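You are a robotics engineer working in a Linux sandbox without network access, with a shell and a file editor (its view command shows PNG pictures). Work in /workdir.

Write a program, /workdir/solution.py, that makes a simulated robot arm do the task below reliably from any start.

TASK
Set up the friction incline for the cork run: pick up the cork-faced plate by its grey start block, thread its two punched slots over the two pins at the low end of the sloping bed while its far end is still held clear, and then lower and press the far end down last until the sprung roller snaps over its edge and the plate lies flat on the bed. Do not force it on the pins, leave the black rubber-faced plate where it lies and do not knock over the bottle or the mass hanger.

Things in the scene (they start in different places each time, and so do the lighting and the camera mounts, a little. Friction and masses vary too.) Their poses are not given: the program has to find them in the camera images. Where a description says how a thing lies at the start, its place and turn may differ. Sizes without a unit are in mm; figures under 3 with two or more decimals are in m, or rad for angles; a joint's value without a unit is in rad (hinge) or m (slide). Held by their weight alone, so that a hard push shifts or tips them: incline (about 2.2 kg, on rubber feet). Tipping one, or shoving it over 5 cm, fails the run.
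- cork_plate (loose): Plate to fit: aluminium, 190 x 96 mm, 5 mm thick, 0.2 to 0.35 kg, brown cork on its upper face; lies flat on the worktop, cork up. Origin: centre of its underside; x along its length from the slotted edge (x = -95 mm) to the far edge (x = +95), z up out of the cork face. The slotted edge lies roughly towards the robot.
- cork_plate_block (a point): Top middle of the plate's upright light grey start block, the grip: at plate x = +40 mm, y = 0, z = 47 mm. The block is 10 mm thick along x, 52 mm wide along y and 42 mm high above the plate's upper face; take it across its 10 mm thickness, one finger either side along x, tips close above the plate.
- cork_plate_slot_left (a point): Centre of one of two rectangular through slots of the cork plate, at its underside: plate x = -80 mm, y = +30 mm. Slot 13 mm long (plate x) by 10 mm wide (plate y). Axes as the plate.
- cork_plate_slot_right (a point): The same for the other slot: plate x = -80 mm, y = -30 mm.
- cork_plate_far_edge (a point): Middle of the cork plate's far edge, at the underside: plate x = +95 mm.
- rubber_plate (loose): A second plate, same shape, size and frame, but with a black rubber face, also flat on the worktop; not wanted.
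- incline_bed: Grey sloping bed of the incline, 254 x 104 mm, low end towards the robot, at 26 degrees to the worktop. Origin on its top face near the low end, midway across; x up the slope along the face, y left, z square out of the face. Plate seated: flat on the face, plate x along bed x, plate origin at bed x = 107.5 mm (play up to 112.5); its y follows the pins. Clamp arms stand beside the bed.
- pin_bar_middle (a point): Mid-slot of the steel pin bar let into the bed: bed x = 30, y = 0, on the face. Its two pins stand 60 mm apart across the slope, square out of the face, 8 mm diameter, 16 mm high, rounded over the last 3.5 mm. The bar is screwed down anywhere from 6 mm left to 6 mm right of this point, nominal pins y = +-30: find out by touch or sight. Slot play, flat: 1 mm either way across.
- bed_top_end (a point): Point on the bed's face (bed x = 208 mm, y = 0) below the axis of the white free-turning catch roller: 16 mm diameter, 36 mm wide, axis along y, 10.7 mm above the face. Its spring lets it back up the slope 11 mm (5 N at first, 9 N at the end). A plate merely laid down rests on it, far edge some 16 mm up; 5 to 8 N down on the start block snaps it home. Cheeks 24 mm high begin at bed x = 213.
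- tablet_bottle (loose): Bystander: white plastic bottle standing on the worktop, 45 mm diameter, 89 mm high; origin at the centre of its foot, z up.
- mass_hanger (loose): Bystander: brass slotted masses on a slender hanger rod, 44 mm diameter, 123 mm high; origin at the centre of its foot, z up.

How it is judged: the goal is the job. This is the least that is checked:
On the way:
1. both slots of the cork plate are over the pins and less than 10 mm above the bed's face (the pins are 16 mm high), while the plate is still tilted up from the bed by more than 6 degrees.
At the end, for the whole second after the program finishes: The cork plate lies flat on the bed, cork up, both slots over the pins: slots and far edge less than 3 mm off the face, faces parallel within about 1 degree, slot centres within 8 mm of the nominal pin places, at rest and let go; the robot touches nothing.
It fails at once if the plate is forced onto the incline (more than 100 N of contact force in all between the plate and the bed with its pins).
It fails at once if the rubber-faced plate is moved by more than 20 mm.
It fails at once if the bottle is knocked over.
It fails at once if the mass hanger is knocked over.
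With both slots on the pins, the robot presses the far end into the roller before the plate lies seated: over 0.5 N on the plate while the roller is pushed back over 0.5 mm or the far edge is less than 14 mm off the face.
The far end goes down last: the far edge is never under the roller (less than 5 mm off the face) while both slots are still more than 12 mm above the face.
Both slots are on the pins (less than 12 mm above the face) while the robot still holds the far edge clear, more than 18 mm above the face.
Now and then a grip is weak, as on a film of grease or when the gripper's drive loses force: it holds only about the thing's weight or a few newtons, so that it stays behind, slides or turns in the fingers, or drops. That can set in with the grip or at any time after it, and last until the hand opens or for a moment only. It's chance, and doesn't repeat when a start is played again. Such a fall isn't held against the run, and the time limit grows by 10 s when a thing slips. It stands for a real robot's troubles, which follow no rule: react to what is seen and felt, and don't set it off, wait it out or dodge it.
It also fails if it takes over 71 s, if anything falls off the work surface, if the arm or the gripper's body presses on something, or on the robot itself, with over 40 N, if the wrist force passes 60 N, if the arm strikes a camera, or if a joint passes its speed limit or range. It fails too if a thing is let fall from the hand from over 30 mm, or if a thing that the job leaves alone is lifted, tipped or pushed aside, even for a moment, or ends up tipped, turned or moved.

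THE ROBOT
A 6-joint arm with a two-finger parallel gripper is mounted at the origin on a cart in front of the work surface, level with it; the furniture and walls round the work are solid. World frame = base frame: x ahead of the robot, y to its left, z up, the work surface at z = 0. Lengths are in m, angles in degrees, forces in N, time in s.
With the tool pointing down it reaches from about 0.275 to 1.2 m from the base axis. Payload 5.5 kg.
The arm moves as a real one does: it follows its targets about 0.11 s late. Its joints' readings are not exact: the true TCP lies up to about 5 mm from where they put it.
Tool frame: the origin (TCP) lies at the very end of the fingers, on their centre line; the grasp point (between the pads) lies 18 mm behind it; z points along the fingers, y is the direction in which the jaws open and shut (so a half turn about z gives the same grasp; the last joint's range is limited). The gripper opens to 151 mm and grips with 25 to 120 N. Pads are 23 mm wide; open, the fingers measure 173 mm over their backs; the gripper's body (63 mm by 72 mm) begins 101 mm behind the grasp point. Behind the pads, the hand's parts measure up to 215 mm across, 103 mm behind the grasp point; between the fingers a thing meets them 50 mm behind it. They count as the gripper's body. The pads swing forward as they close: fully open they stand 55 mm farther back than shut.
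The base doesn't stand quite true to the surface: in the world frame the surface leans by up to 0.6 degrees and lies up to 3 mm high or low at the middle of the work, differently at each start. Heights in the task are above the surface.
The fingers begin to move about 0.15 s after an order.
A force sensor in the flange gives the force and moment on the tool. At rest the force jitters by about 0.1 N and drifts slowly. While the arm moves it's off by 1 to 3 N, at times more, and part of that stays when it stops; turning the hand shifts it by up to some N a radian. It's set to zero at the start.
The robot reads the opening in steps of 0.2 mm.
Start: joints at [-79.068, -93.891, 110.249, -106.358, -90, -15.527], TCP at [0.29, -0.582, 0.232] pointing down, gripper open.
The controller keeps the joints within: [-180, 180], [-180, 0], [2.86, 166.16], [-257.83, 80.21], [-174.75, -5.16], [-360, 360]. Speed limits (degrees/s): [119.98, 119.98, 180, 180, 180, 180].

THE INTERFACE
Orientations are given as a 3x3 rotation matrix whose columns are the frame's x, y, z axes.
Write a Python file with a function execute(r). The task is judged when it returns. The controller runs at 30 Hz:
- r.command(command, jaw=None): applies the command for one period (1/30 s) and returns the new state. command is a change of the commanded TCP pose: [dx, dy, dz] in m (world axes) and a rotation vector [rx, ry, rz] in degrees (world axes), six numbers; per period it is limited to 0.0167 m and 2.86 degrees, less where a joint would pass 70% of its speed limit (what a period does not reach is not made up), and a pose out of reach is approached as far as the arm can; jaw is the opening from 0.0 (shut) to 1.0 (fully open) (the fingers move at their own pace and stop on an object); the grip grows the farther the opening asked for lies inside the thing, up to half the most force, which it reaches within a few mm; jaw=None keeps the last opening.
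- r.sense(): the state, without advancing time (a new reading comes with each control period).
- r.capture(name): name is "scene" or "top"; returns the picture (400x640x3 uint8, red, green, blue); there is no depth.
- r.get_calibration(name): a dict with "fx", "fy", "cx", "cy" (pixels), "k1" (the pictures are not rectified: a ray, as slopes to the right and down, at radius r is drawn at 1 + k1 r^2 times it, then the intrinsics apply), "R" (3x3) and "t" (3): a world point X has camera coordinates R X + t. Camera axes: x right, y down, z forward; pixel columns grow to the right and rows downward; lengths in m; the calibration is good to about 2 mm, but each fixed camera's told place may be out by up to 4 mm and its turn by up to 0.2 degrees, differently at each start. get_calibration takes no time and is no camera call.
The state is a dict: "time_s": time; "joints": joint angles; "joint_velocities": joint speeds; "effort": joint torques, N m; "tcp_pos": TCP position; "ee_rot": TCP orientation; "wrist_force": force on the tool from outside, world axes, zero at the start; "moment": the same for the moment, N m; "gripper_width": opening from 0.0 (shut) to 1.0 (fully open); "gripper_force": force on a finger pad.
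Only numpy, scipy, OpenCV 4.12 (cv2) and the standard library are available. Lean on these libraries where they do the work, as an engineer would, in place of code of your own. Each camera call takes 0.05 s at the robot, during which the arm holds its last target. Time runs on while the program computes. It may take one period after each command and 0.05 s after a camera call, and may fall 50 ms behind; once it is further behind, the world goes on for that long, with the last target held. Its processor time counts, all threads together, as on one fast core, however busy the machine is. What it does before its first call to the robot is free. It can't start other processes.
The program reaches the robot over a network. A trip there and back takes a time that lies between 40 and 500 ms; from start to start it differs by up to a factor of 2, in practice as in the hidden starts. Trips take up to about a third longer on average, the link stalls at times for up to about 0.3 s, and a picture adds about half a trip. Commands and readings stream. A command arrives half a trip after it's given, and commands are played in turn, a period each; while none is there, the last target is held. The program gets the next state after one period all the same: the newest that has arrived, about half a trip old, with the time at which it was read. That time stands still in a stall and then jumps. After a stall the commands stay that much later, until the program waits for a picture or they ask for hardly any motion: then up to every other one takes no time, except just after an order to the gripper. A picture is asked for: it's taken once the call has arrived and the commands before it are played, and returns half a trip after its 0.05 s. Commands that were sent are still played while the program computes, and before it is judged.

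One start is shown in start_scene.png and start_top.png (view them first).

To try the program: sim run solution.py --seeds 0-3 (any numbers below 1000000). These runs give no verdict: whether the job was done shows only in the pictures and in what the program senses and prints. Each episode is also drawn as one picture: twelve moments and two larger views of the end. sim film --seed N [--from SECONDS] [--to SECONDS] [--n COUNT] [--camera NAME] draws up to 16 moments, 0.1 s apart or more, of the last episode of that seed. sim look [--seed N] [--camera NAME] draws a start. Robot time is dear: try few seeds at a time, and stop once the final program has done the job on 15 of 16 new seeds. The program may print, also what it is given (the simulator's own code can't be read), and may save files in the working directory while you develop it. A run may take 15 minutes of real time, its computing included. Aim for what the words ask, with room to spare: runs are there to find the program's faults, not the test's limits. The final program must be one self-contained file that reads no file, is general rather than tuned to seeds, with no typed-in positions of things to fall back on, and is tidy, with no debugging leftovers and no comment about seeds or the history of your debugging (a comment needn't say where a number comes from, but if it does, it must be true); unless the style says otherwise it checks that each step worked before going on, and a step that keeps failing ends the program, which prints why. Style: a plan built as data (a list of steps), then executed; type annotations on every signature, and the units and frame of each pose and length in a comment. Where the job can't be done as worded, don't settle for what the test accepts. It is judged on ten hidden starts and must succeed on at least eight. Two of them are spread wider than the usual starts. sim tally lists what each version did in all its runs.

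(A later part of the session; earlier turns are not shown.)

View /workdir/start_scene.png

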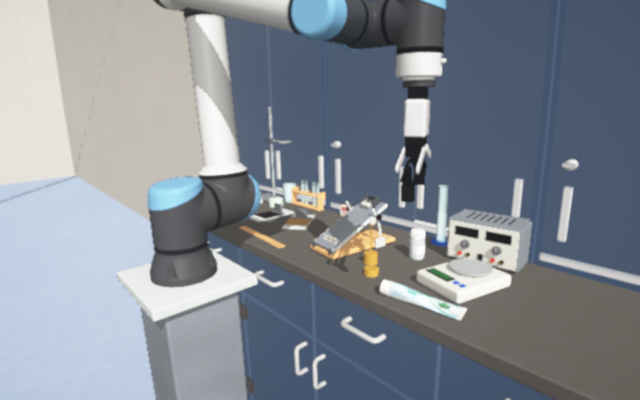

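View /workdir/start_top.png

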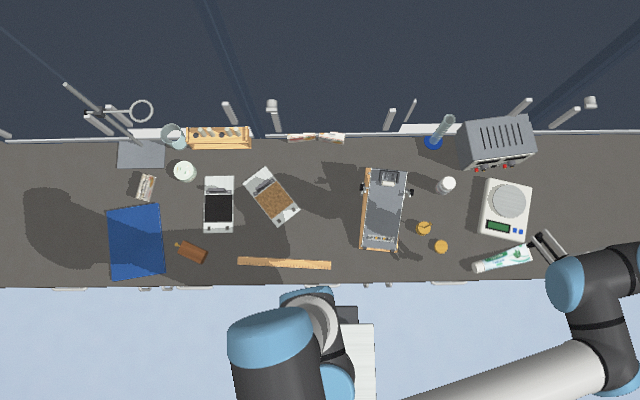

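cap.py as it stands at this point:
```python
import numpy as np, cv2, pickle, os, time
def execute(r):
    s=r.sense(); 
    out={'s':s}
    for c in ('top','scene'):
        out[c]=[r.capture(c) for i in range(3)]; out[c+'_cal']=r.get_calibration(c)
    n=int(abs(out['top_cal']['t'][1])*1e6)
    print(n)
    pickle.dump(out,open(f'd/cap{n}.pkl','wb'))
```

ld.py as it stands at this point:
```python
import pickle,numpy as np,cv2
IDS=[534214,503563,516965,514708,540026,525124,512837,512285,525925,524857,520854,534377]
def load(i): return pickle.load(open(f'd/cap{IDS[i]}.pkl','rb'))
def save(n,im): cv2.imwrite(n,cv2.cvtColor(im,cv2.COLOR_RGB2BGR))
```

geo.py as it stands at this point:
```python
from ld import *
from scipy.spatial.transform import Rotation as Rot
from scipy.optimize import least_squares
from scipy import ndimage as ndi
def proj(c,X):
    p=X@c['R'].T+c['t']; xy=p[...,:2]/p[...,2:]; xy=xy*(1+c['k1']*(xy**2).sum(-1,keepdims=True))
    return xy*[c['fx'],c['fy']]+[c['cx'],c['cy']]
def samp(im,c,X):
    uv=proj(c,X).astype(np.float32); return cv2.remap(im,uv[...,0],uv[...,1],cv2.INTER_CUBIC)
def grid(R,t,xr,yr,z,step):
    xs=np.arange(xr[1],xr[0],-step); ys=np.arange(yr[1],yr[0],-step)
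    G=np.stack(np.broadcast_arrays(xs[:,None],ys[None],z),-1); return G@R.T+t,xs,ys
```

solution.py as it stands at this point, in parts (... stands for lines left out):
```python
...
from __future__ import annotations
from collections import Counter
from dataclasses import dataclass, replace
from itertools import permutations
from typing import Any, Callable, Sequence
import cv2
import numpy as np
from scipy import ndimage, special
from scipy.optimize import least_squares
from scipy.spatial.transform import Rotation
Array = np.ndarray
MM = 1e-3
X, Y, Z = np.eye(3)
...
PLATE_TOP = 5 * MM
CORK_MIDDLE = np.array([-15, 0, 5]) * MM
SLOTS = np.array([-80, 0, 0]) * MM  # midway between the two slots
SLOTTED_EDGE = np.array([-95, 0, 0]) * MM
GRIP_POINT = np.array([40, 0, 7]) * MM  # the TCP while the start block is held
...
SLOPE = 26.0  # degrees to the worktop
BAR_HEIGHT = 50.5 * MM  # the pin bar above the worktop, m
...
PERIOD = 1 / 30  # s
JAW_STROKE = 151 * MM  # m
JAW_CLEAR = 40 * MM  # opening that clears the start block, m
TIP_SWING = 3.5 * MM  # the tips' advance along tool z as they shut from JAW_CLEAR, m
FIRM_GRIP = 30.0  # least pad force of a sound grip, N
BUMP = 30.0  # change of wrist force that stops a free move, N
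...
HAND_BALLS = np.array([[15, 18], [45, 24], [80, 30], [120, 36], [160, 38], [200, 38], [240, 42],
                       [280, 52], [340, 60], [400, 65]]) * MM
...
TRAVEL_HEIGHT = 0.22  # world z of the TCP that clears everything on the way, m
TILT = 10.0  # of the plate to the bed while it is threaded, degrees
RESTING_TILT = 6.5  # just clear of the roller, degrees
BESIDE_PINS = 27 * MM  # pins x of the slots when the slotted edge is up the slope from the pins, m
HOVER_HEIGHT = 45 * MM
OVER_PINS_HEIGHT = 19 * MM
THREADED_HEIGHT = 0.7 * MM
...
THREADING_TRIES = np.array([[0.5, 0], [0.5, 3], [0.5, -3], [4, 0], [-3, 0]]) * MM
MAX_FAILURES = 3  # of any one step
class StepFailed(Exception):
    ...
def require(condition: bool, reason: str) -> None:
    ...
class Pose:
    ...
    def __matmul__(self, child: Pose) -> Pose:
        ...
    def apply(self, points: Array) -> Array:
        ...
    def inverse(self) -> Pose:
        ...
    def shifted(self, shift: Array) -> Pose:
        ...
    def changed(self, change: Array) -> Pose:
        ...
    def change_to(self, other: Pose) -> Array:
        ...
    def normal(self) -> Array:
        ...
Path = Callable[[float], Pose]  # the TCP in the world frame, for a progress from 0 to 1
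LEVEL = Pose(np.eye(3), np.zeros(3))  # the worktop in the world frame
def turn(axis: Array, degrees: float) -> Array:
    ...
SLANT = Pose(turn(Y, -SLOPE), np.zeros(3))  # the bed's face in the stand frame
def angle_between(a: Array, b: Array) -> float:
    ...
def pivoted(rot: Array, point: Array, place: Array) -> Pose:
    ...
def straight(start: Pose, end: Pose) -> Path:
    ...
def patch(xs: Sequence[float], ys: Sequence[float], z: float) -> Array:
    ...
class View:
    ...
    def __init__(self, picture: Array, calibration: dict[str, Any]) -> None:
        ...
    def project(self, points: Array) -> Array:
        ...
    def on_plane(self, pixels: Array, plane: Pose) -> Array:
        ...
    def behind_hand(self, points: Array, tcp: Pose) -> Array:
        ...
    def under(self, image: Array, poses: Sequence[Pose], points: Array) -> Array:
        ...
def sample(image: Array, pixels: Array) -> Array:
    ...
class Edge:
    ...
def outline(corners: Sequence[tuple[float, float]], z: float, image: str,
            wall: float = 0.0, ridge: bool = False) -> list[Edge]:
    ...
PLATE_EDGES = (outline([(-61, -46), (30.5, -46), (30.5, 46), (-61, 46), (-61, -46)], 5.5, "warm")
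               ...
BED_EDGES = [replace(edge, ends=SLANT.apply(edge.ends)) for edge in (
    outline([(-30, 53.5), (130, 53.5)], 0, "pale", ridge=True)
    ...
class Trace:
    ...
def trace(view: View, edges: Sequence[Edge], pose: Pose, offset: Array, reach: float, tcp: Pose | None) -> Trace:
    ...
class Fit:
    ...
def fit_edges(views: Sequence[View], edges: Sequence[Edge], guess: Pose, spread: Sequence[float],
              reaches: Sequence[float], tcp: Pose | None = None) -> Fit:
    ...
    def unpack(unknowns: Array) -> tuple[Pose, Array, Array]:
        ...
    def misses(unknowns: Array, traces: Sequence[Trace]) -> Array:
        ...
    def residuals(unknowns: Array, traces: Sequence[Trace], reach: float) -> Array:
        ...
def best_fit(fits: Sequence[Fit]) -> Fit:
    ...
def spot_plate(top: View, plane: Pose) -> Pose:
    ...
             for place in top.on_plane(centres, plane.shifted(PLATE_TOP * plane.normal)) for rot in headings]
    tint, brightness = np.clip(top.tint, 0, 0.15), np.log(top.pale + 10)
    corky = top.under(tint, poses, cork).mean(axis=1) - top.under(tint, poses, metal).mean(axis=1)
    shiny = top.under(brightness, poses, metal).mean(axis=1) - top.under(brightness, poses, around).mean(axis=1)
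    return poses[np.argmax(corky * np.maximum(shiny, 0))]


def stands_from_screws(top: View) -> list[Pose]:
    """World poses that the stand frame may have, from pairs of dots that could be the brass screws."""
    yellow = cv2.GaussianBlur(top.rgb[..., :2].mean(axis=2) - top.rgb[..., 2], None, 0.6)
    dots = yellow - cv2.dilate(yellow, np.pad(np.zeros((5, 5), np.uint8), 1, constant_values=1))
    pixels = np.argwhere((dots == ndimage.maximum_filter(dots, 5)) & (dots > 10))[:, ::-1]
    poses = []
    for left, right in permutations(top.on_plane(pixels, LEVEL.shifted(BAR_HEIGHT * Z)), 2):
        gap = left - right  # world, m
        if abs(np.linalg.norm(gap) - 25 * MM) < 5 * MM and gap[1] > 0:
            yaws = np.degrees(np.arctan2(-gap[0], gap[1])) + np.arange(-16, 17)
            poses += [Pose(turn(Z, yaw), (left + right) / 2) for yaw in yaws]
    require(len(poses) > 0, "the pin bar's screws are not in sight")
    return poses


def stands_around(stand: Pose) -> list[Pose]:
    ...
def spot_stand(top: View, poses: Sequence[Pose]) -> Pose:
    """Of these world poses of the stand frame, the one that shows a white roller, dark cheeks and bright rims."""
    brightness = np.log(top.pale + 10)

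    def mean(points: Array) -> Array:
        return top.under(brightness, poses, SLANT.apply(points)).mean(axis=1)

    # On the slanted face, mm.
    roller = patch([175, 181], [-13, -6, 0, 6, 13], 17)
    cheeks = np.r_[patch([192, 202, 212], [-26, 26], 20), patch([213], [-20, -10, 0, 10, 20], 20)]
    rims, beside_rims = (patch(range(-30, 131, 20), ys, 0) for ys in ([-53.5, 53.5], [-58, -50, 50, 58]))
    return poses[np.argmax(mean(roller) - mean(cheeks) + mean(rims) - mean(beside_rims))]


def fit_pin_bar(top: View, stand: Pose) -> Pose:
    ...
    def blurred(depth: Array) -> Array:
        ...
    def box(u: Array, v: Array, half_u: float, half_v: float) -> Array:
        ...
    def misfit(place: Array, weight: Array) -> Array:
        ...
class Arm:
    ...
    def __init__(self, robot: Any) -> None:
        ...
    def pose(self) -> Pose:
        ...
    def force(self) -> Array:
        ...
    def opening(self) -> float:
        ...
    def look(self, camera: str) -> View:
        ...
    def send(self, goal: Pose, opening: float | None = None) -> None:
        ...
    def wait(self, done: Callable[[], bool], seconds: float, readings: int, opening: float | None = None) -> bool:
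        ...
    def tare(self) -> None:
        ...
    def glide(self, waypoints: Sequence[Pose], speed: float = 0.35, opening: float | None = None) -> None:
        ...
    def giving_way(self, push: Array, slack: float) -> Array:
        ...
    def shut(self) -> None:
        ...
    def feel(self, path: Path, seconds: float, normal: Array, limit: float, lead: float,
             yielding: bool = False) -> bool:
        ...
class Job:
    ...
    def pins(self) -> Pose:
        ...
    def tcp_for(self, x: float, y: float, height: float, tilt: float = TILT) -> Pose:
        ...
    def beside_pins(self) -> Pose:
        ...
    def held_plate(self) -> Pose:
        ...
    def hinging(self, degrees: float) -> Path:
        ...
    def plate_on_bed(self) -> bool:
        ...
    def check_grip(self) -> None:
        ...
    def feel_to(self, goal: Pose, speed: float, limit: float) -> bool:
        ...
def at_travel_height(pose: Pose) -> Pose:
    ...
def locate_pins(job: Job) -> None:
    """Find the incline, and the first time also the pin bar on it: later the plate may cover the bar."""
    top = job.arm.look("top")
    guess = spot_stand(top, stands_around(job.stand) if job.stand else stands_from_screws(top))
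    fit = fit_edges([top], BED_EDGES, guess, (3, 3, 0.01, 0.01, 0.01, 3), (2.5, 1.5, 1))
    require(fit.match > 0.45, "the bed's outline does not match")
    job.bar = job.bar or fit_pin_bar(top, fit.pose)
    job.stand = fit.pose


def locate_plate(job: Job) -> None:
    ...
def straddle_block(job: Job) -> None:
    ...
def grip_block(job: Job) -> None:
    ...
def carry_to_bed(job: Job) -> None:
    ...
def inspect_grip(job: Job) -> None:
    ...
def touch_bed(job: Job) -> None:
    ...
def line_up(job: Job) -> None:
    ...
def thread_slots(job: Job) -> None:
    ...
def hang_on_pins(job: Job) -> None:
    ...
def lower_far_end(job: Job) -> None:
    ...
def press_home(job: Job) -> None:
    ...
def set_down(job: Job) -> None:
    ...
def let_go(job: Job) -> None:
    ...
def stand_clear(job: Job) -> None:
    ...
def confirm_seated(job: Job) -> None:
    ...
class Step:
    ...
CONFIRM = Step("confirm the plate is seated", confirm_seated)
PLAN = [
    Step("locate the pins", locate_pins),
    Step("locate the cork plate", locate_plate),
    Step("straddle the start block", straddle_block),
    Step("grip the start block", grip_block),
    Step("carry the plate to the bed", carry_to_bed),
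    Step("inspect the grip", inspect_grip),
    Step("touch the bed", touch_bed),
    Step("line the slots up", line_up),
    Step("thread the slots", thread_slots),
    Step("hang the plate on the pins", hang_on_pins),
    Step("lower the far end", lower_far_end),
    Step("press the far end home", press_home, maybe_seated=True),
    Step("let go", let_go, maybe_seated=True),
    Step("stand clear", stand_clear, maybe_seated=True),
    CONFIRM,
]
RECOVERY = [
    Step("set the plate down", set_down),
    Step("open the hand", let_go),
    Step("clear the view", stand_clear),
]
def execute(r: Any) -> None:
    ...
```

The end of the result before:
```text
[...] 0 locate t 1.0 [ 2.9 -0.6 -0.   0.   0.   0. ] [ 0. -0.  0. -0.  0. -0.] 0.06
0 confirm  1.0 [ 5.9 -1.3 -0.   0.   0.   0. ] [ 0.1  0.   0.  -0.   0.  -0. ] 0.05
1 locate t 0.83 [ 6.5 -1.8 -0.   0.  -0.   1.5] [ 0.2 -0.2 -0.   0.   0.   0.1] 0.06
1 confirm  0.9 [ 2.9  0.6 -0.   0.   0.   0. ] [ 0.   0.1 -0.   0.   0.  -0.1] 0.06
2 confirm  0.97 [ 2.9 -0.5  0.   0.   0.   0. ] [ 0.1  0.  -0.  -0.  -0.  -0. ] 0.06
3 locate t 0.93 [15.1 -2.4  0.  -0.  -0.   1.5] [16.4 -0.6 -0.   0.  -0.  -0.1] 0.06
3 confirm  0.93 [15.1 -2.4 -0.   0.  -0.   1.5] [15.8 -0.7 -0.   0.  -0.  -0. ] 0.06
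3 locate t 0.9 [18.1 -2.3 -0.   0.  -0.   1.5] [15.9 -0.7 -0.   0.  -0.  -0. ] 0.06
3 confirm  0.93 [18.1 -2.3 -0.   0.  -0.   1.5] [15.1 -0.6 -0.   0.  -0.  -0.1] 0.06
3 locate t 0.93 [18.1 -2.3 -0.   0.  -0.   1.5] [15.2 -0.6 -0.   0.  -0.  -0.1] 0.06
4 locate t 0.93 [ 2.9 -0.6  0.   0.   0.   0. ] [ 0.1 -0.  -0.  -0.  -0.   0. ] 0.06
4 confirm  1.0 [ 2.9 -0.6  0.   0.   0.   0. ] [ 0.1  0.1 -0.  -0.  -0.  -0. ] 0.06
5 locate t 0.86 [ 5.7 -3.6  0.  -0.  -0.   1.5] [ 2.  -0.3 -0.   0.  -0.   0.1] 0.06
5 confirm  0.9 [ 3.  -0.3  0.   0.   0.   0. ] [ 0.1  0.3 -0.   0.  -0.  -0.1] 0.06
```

```bash
cd /workdir; cat > ed4.py <<'E'
exec(open('ed.py').read().split("rep('BUMP")[0])
rep('''def stands_from_screws(top: View) -> list[Pose]:
    """World poses that the stand frame may have, from pairs of dots that could be the brass screws."""''','''def stands_from_screws(top: View) -> list[list[Pose]]:
    """For each pair of dots that could be the brass screws, the world poses that the stand frame may have."""''')
rep('''    poses = []
    for left''','''    pairs = []
    for left''')
rep('''            poses += [Pose(turn(Z, yaw), (left + right) / 2) for yaw in yaws]
    require(len(poses) > 0, "the pin bar's screws are not in sight")
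    return poses''','''            pairs.append([Pose(turn(Z, yaw), (left + right) / 2) for yaw in yaws])
    require(len(pairs) > 0, "the pin bar's screws are not in sight")
    return pairs''')
rep("patch([175, 181]","patch([178, 183]")
between("    guess = spot_stand(top, stands_around","    require(fit.match > 0.45",'''    candidates = [stands_around(job.stand)] if job.stand else stands_from_screws(top)
    fit = max((fit_edges([top], BED_EDGES, spot_stand(top, poses), (3, 3, 0.01, 0.01, 0.01, 3), (3, 1.5, 1))
               for poses in candidates), key=lambda fit: fit.match)
''')
open('solution.py','w').write(s)
E
python3 ed4.py; mkdir -p c; cat > cap.py <<'E'
import pickle
def execute(r):
    c=r.get_calibration('top')
    pickle.dump((r.capture('top'),c),open(f"c/{int(c['t'][1]*1e6)}.pk",'wb')); print(int(c['t'][1]*1e6))
E
sim run cap.py --seeds 100-139 | grep -v -e peaks -e printed | paste - - | awk '{print $2,$NF}' | tr '\n' ' '
cat > t7.py <<'E'
from ld import *
from solution import *
import glob,time
from geo import grid,samp
np.set_printoptions(suppress=True,precision=1,linewidth=200)
import solution
M=[];fe=solution.fit_edges
def f2(*a,**k):
    f=fe(*a,**k);M.append(round(float(f.match),2));return f
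solution.fit_edges=f2
D=[(f,*pickle.load(open(f,'rb'))) for f in sorted(glob.glob('c/*.pk'))]+[(i,load(i)['top'][0],load(i)['top_cal']) for i in range(12)]
T=[]
for n,im,c in D:
    class A:
        def look(s,_): return View(im,c)
    j=Job(A()); M.clear(); t=time.process_time()
    try:
        locate_pins(j); locate_plate(j)
    except StepFailed as e: print(n,'FAIL',e,M); continue
    print(n,M,j.stand.pos[:2]*1e3,LEVEL.change_to(j.stand)[5].round(),j.bar.pos[:2]*1e3,j.plate.pos[:2]*1e3,LEVEL.change_to(j.plate)[5].round(),round(time.process_time()-t,2))
    G,_,_=grid(j.pins.rot,j.pins.pos,(-.018,.018),(-.056,.056),0,.0003); o=samp(im,c,G); o[[0,-1]]=0
    for y in(-42,-30,30,42): u=int((56-y)/.3); o[:14,u]=(255,0,0); o[-14:,u]=(255,0,0)
    T.append(o)
T+=[T[0]*0]*(-len(T)%5)
save('a.png',np.vstack([np.hstack(T[k:k+5]) for k in range(0,len(T),5)]))
E
python3 t7.py
```

View /workdir/a.png

```text
100: 525900 101: 532116 102: 520555 103: 538593 104: 509630 105: 517113 106: 531130 107: 531366 108: 518829 109: 538832 110: 529817 111: 533649 112: 536601 113: 517281 114: 514880 115: 530541 116: 533980 117: 517569 118: 528857 119: 529569 120: 514600 121: 524253 122: 510661 123: 512715 124: 547996 125: 505538 126: 516179 127: 512873 128: 506220 129: 535042 130: 508136 131: 508572 132: 515348 133: 534428 134: 540241 135: 506562 136: 520029 137: 508559 138: 534829 139: 546658 run run c/505538.pk [1.0, 0.21, 1.0] [462.9 -64.3] -8.0 [ 0.5 -5.3] [546.8 250.6] 17.0 0.11
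c/506220.pk [0.14, 0.17, 0.17, 0.97, 1.0] [ 439.6 -121.6] -2.0 [ 0.2 -5.3] [560.7 189.3] 18.0 0.12
c/506562.pk [0.17, 0.21, 1.0, 1.0] [ 482.6 -184.6] 13.0 [ 0.2 -3.2] [531.2 201.8] 3.0 0.11
c/508136.pk [0.14, 0.14, 0.97, 1.0] [ 417.3 -201.3] -2.0 [-0.2  3.1] [554.3 205.2] -10.0 0.11
c/508559.pk [0.17, 0.83, 1.0] [ 412.1 -235.3] 3.0 [-0.3 -1.4] [500.1 206.5] -18.0 0.1
c/508572.pk [0.21, 0.17, 0.97, 0.1, 1.0] [ 467.3 -123.8] -9.0 [ 0.3 -5.1] [509.4  69.6] 13.0 0.12
c/509630.pk [0.14, 0.21, 1.0, 0.24, 0.1, 0.1, 1.0] [ 468.4 -220.3] -9.0 [ 0.7 -1.7] [564.  124.3] 4.0 0.17
c/510661.pk [0.17, 0.17, 1.0, 0.07, 1.0] [ 465.9 -173.2] -7.0 [0.3 3.3] [502.7 181.1] 18.0 0.13
c/512715.pk [0.14, 0.14, 1.0, 1.0] [ 433.6 -180.3] -8.0 [-0.3 -4.7] [554.   72.8] 18.0 0.12
c/512873.pk [0.24, 0.14, 0.17, 0.93, 0.07, 1.0] [ 442.8 -223.9] 10.0 [-0.6 -2.7] [590.2  44. ] -9.0 0.14
c/514600.pk [0.14, 0.1, 1.0, 1.0] [ 450.4 -200.3] -9.0 [ 0.5 -1.4] [578.4  98.3] 13.0 0.11
c/514880.pk [0.17, 0.1, 0.93, 1.0] [ 409.1 -234.2] 5.0 [-0.3  0.6] [552.7 210.1] 3.0 0.11
c/515348.pk [0.21, 0.21, 0.24, 1.0, 1.0] [ 467.3 -163.6] 10.0 [-0.6  4.3] [553.6 268.7] 21.0 0.14
c/516179.pk [0.21, 1.0, 1.0] [ 483.4 -210.7] 12.0 [ 0.2 -5.7] [519.2 233.6] 12.0 0.1
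c/517113.pk [0.1, 0.14, 0.14, 1.0, 0.07, 1.0] [ 395.3 -209.4] 0.0 [-0.2 -1.7] [536.5  97.9] 10.0 0.15
c/517281.pk [0.14, 0.97, 1.0] [ 397.8 -260.6] 13.0 [-0.7  3.3] [529.8 113.1] -23.0 0.1
c/517569.pk [0.17, 0.21, 0.97, 1.0] [ 452.4 -135.5] -4.0 [-0.1 -0.8] [424.2 378.6] 4.0 0.11
c/518829.pk [0.17, 0.1, 1.0, 0.1, 1.0] [ 463.7 -176.7] -4.0 [ 0.7 -3.5] [516.9  28.8] 14.0 0.13
c/520029.pk [0.17, 0.24, 0.97, 1.0] [440.5 -99.7] -3.0 [0.3 4.3] [498.3 333. ] 17.0 0.12
c/520555.pk [0.17, 0.17, 0.07, 1.0, 1.0] [ 457.9 -137.2] -5.0 [-0.1  1.7] [579.3 286.6] -10.0 0.12
c/524253.pk [0.03, 0.14, 0.07, 1.0, 0.03, 0.07, 1.0] [ 449.4 -131.7] 2.0 [0.  0.7] [535.6 192.9] 6.0 0.16
c/525900.pk [0.21, 0.1, 1.0, 1.0] [ 461.4 -243.9] -11.0 [0.3 5.7] [577.8 206.4] -1.0 0.12
c/528857.pk [0.14, 0.17, 1.0, 1.0] [ 439.3 -212.2] -7.0 [-0.3 -0.1] [553.  151.5] 4.0 0.12
c/529569.pk [0.21, 0.17, 1.0, 1.0] [ 468.2 -168.9] 10.0 [0.4 5.3] [546.6  18.1] -22.0 0.11
c/529817.pk [0.14, 0.14, 1.0, 1.0] [ 482.1 -197.8] 0.0 [ 0.1 -3.6] [507.8  74.7] -4.0 0.11
c/530541.pk [0.21, 0.14, 1.0, 0.03, 1.0] [ 438.4 -190.7] 8.0 [ 0.3 -6.8] [507.2  33.5] -19.0 0.11
c/531130.pk [0.14, 0.1, 0.86, 1.0] [ 357.9 -265.1] -1.0 [-0.3  5.4] [553.5 222.6] 9.0 0.11
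c/531366.pk [0.17, 0.17, 0.9, 0.14, 1.0] [ 456.8 -174.8] 3.0 [0.2 6.1] [607.9  21.8] 6.0 0.12
c/532116.pk [0.17, 0.1, 0.93, 0.07, 1.0] [ 481.3 -196.7] 3.0 [-0.2 -2.9] [500.  246.3] -9.0 0.12
c/533649.pk [0.17, 0.1, 0.97, 0.07, 1.0] [ 410.8 -172.5] 4.0 [-0.2  3.2] [480.4 340.8] 2.0 0.12
c/533980.pk [0.17, 0.07, 1.0, 1.0] [ 442.8 -207. ] 11.0 [-0.2 -0.4] [577.2 166.7] 3.0 0.1
c/534428.pk [0.17, 0.1, 0.83, 1.0] [ 468.7 -170. ] -3.0 [-0.3 -3.4] [583.4  33.1] -8.0 0.1
c/534829.pk [0.14, 0.21, 1.0, 1.0] [ 468.1 -271.4] 11.0 [-0.1  3.8] [526.5 316.6] 18.0 0.11
c/535042.pk [0.14, 0.97, 1.0] [ 376.4 -270.3] 10.0 [-0.1  2.8] [541.2  62.9] 6.0 0.09
c/536601.pk [0.17, 0.14, 0.93, 1.0] [436.7 -93.9] -12.0 [-0.3 -5.3] [585.8  75.2] 5.0 0.11
c/538593.pk [0.21, 0.17, 0.93, 1.0] [ 435.6 -115.3] 9.0 [-0.6  4. ] [498.2 199.4] -4.0 0.11
c/538832.pk [0.17, 0.21, 1.0, 1.0] [ 462.  -182.5] -4.0 [0.1 1.6] [435.8 419.1] 12.0 0.11
c/540241.pk [0.14, 0.21, 1.0, 1.0] [ 478.  -146.1] -8.0 [ 0.1 -0.1] [569.  201.8] 17.0 0.11
c/546658.pk [0.1, 0.21, 0.14, 1.0, 1.0] [ 464.8 -134.7] -11.0 [0.  5.5] [592.2  12.9] 21.0 0.13
c/547996.pk [0.17, 0.1, 0.97, 1.0] [ 474.3 -169.3] 6.0 [-0.6  1. ] [549.  233.1] -18.0 0.1
0 [0.14, 0.21, 1.0, 1.0] [ 487.7 -220.1] -12.0 [0.3 3.1] [536.7 218.6] 36.0 0.11
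1 [0.14, 0.21, 1.0, 1.0] [ 447.4 -175. ] 11.0 [ 0.1 -2.4] [588.9 204.5] -6.0 0.11
2 [0.17, 1.0, 0.1, 1.0] [ 470.2 -115.5] -11.0 [0.2 0.8] [505.  312.7] 7.0 0.1
3 [0.17, 0.14, 0.86, 1.0] [ 495.5 -196.5] 2.0 [-0.1 -5.7] [542.8  70. ] 16.0 0.1
4 [0.21, 0.24, 1.0, 1.0] [ 437.8 -227.9] -11.0 [0.3 1.1] [499.2  60.9] 15.0 0.11
5 [0.1, 0.17, 0.17, 0.97, 1.0] [ 479.9 -179.2] -6.0 [ 0.  -5.9] [579.9  56.6] -20.0 0.13
6 [0.17, 0.03, 1.0, 1.0] [ 374.2 -248.2] -3.0 [0.3 5.7] [592.7 190.1] -15.0 0.1
7 [0.24, 0.14, 1.0, 1.0] [ 435.2 -144.5] -7.0 [ 0.2 -2.2] [595.4 220.2] -9.0 0.11
8 [0.21, 0.14, 0.24, 1.0, 1.0] [ 406.8 -186.7] 7.0 [-0.1  4. ] [598.   42.8] -33.0 0.13
9 [0.14, 0.03, 0.93, 0.07, 1.0] [ 489.8 -193.1] 7.0 [0.7 2.3] [488.2 335.7] 13.0 0.13
10 [0.14, 0.21, 1.0, 1.0] [ 474.6 -180.8] -9.0 [ 0.3 -4.5] [541.9 230.7] -2.0 0.11
11 [0.17, 0.14, 1.0, 1.0] [ 355.4 -263.2] -12.0 [-0.  -5.3] [520.4 158.2] -1.0 0.12
```

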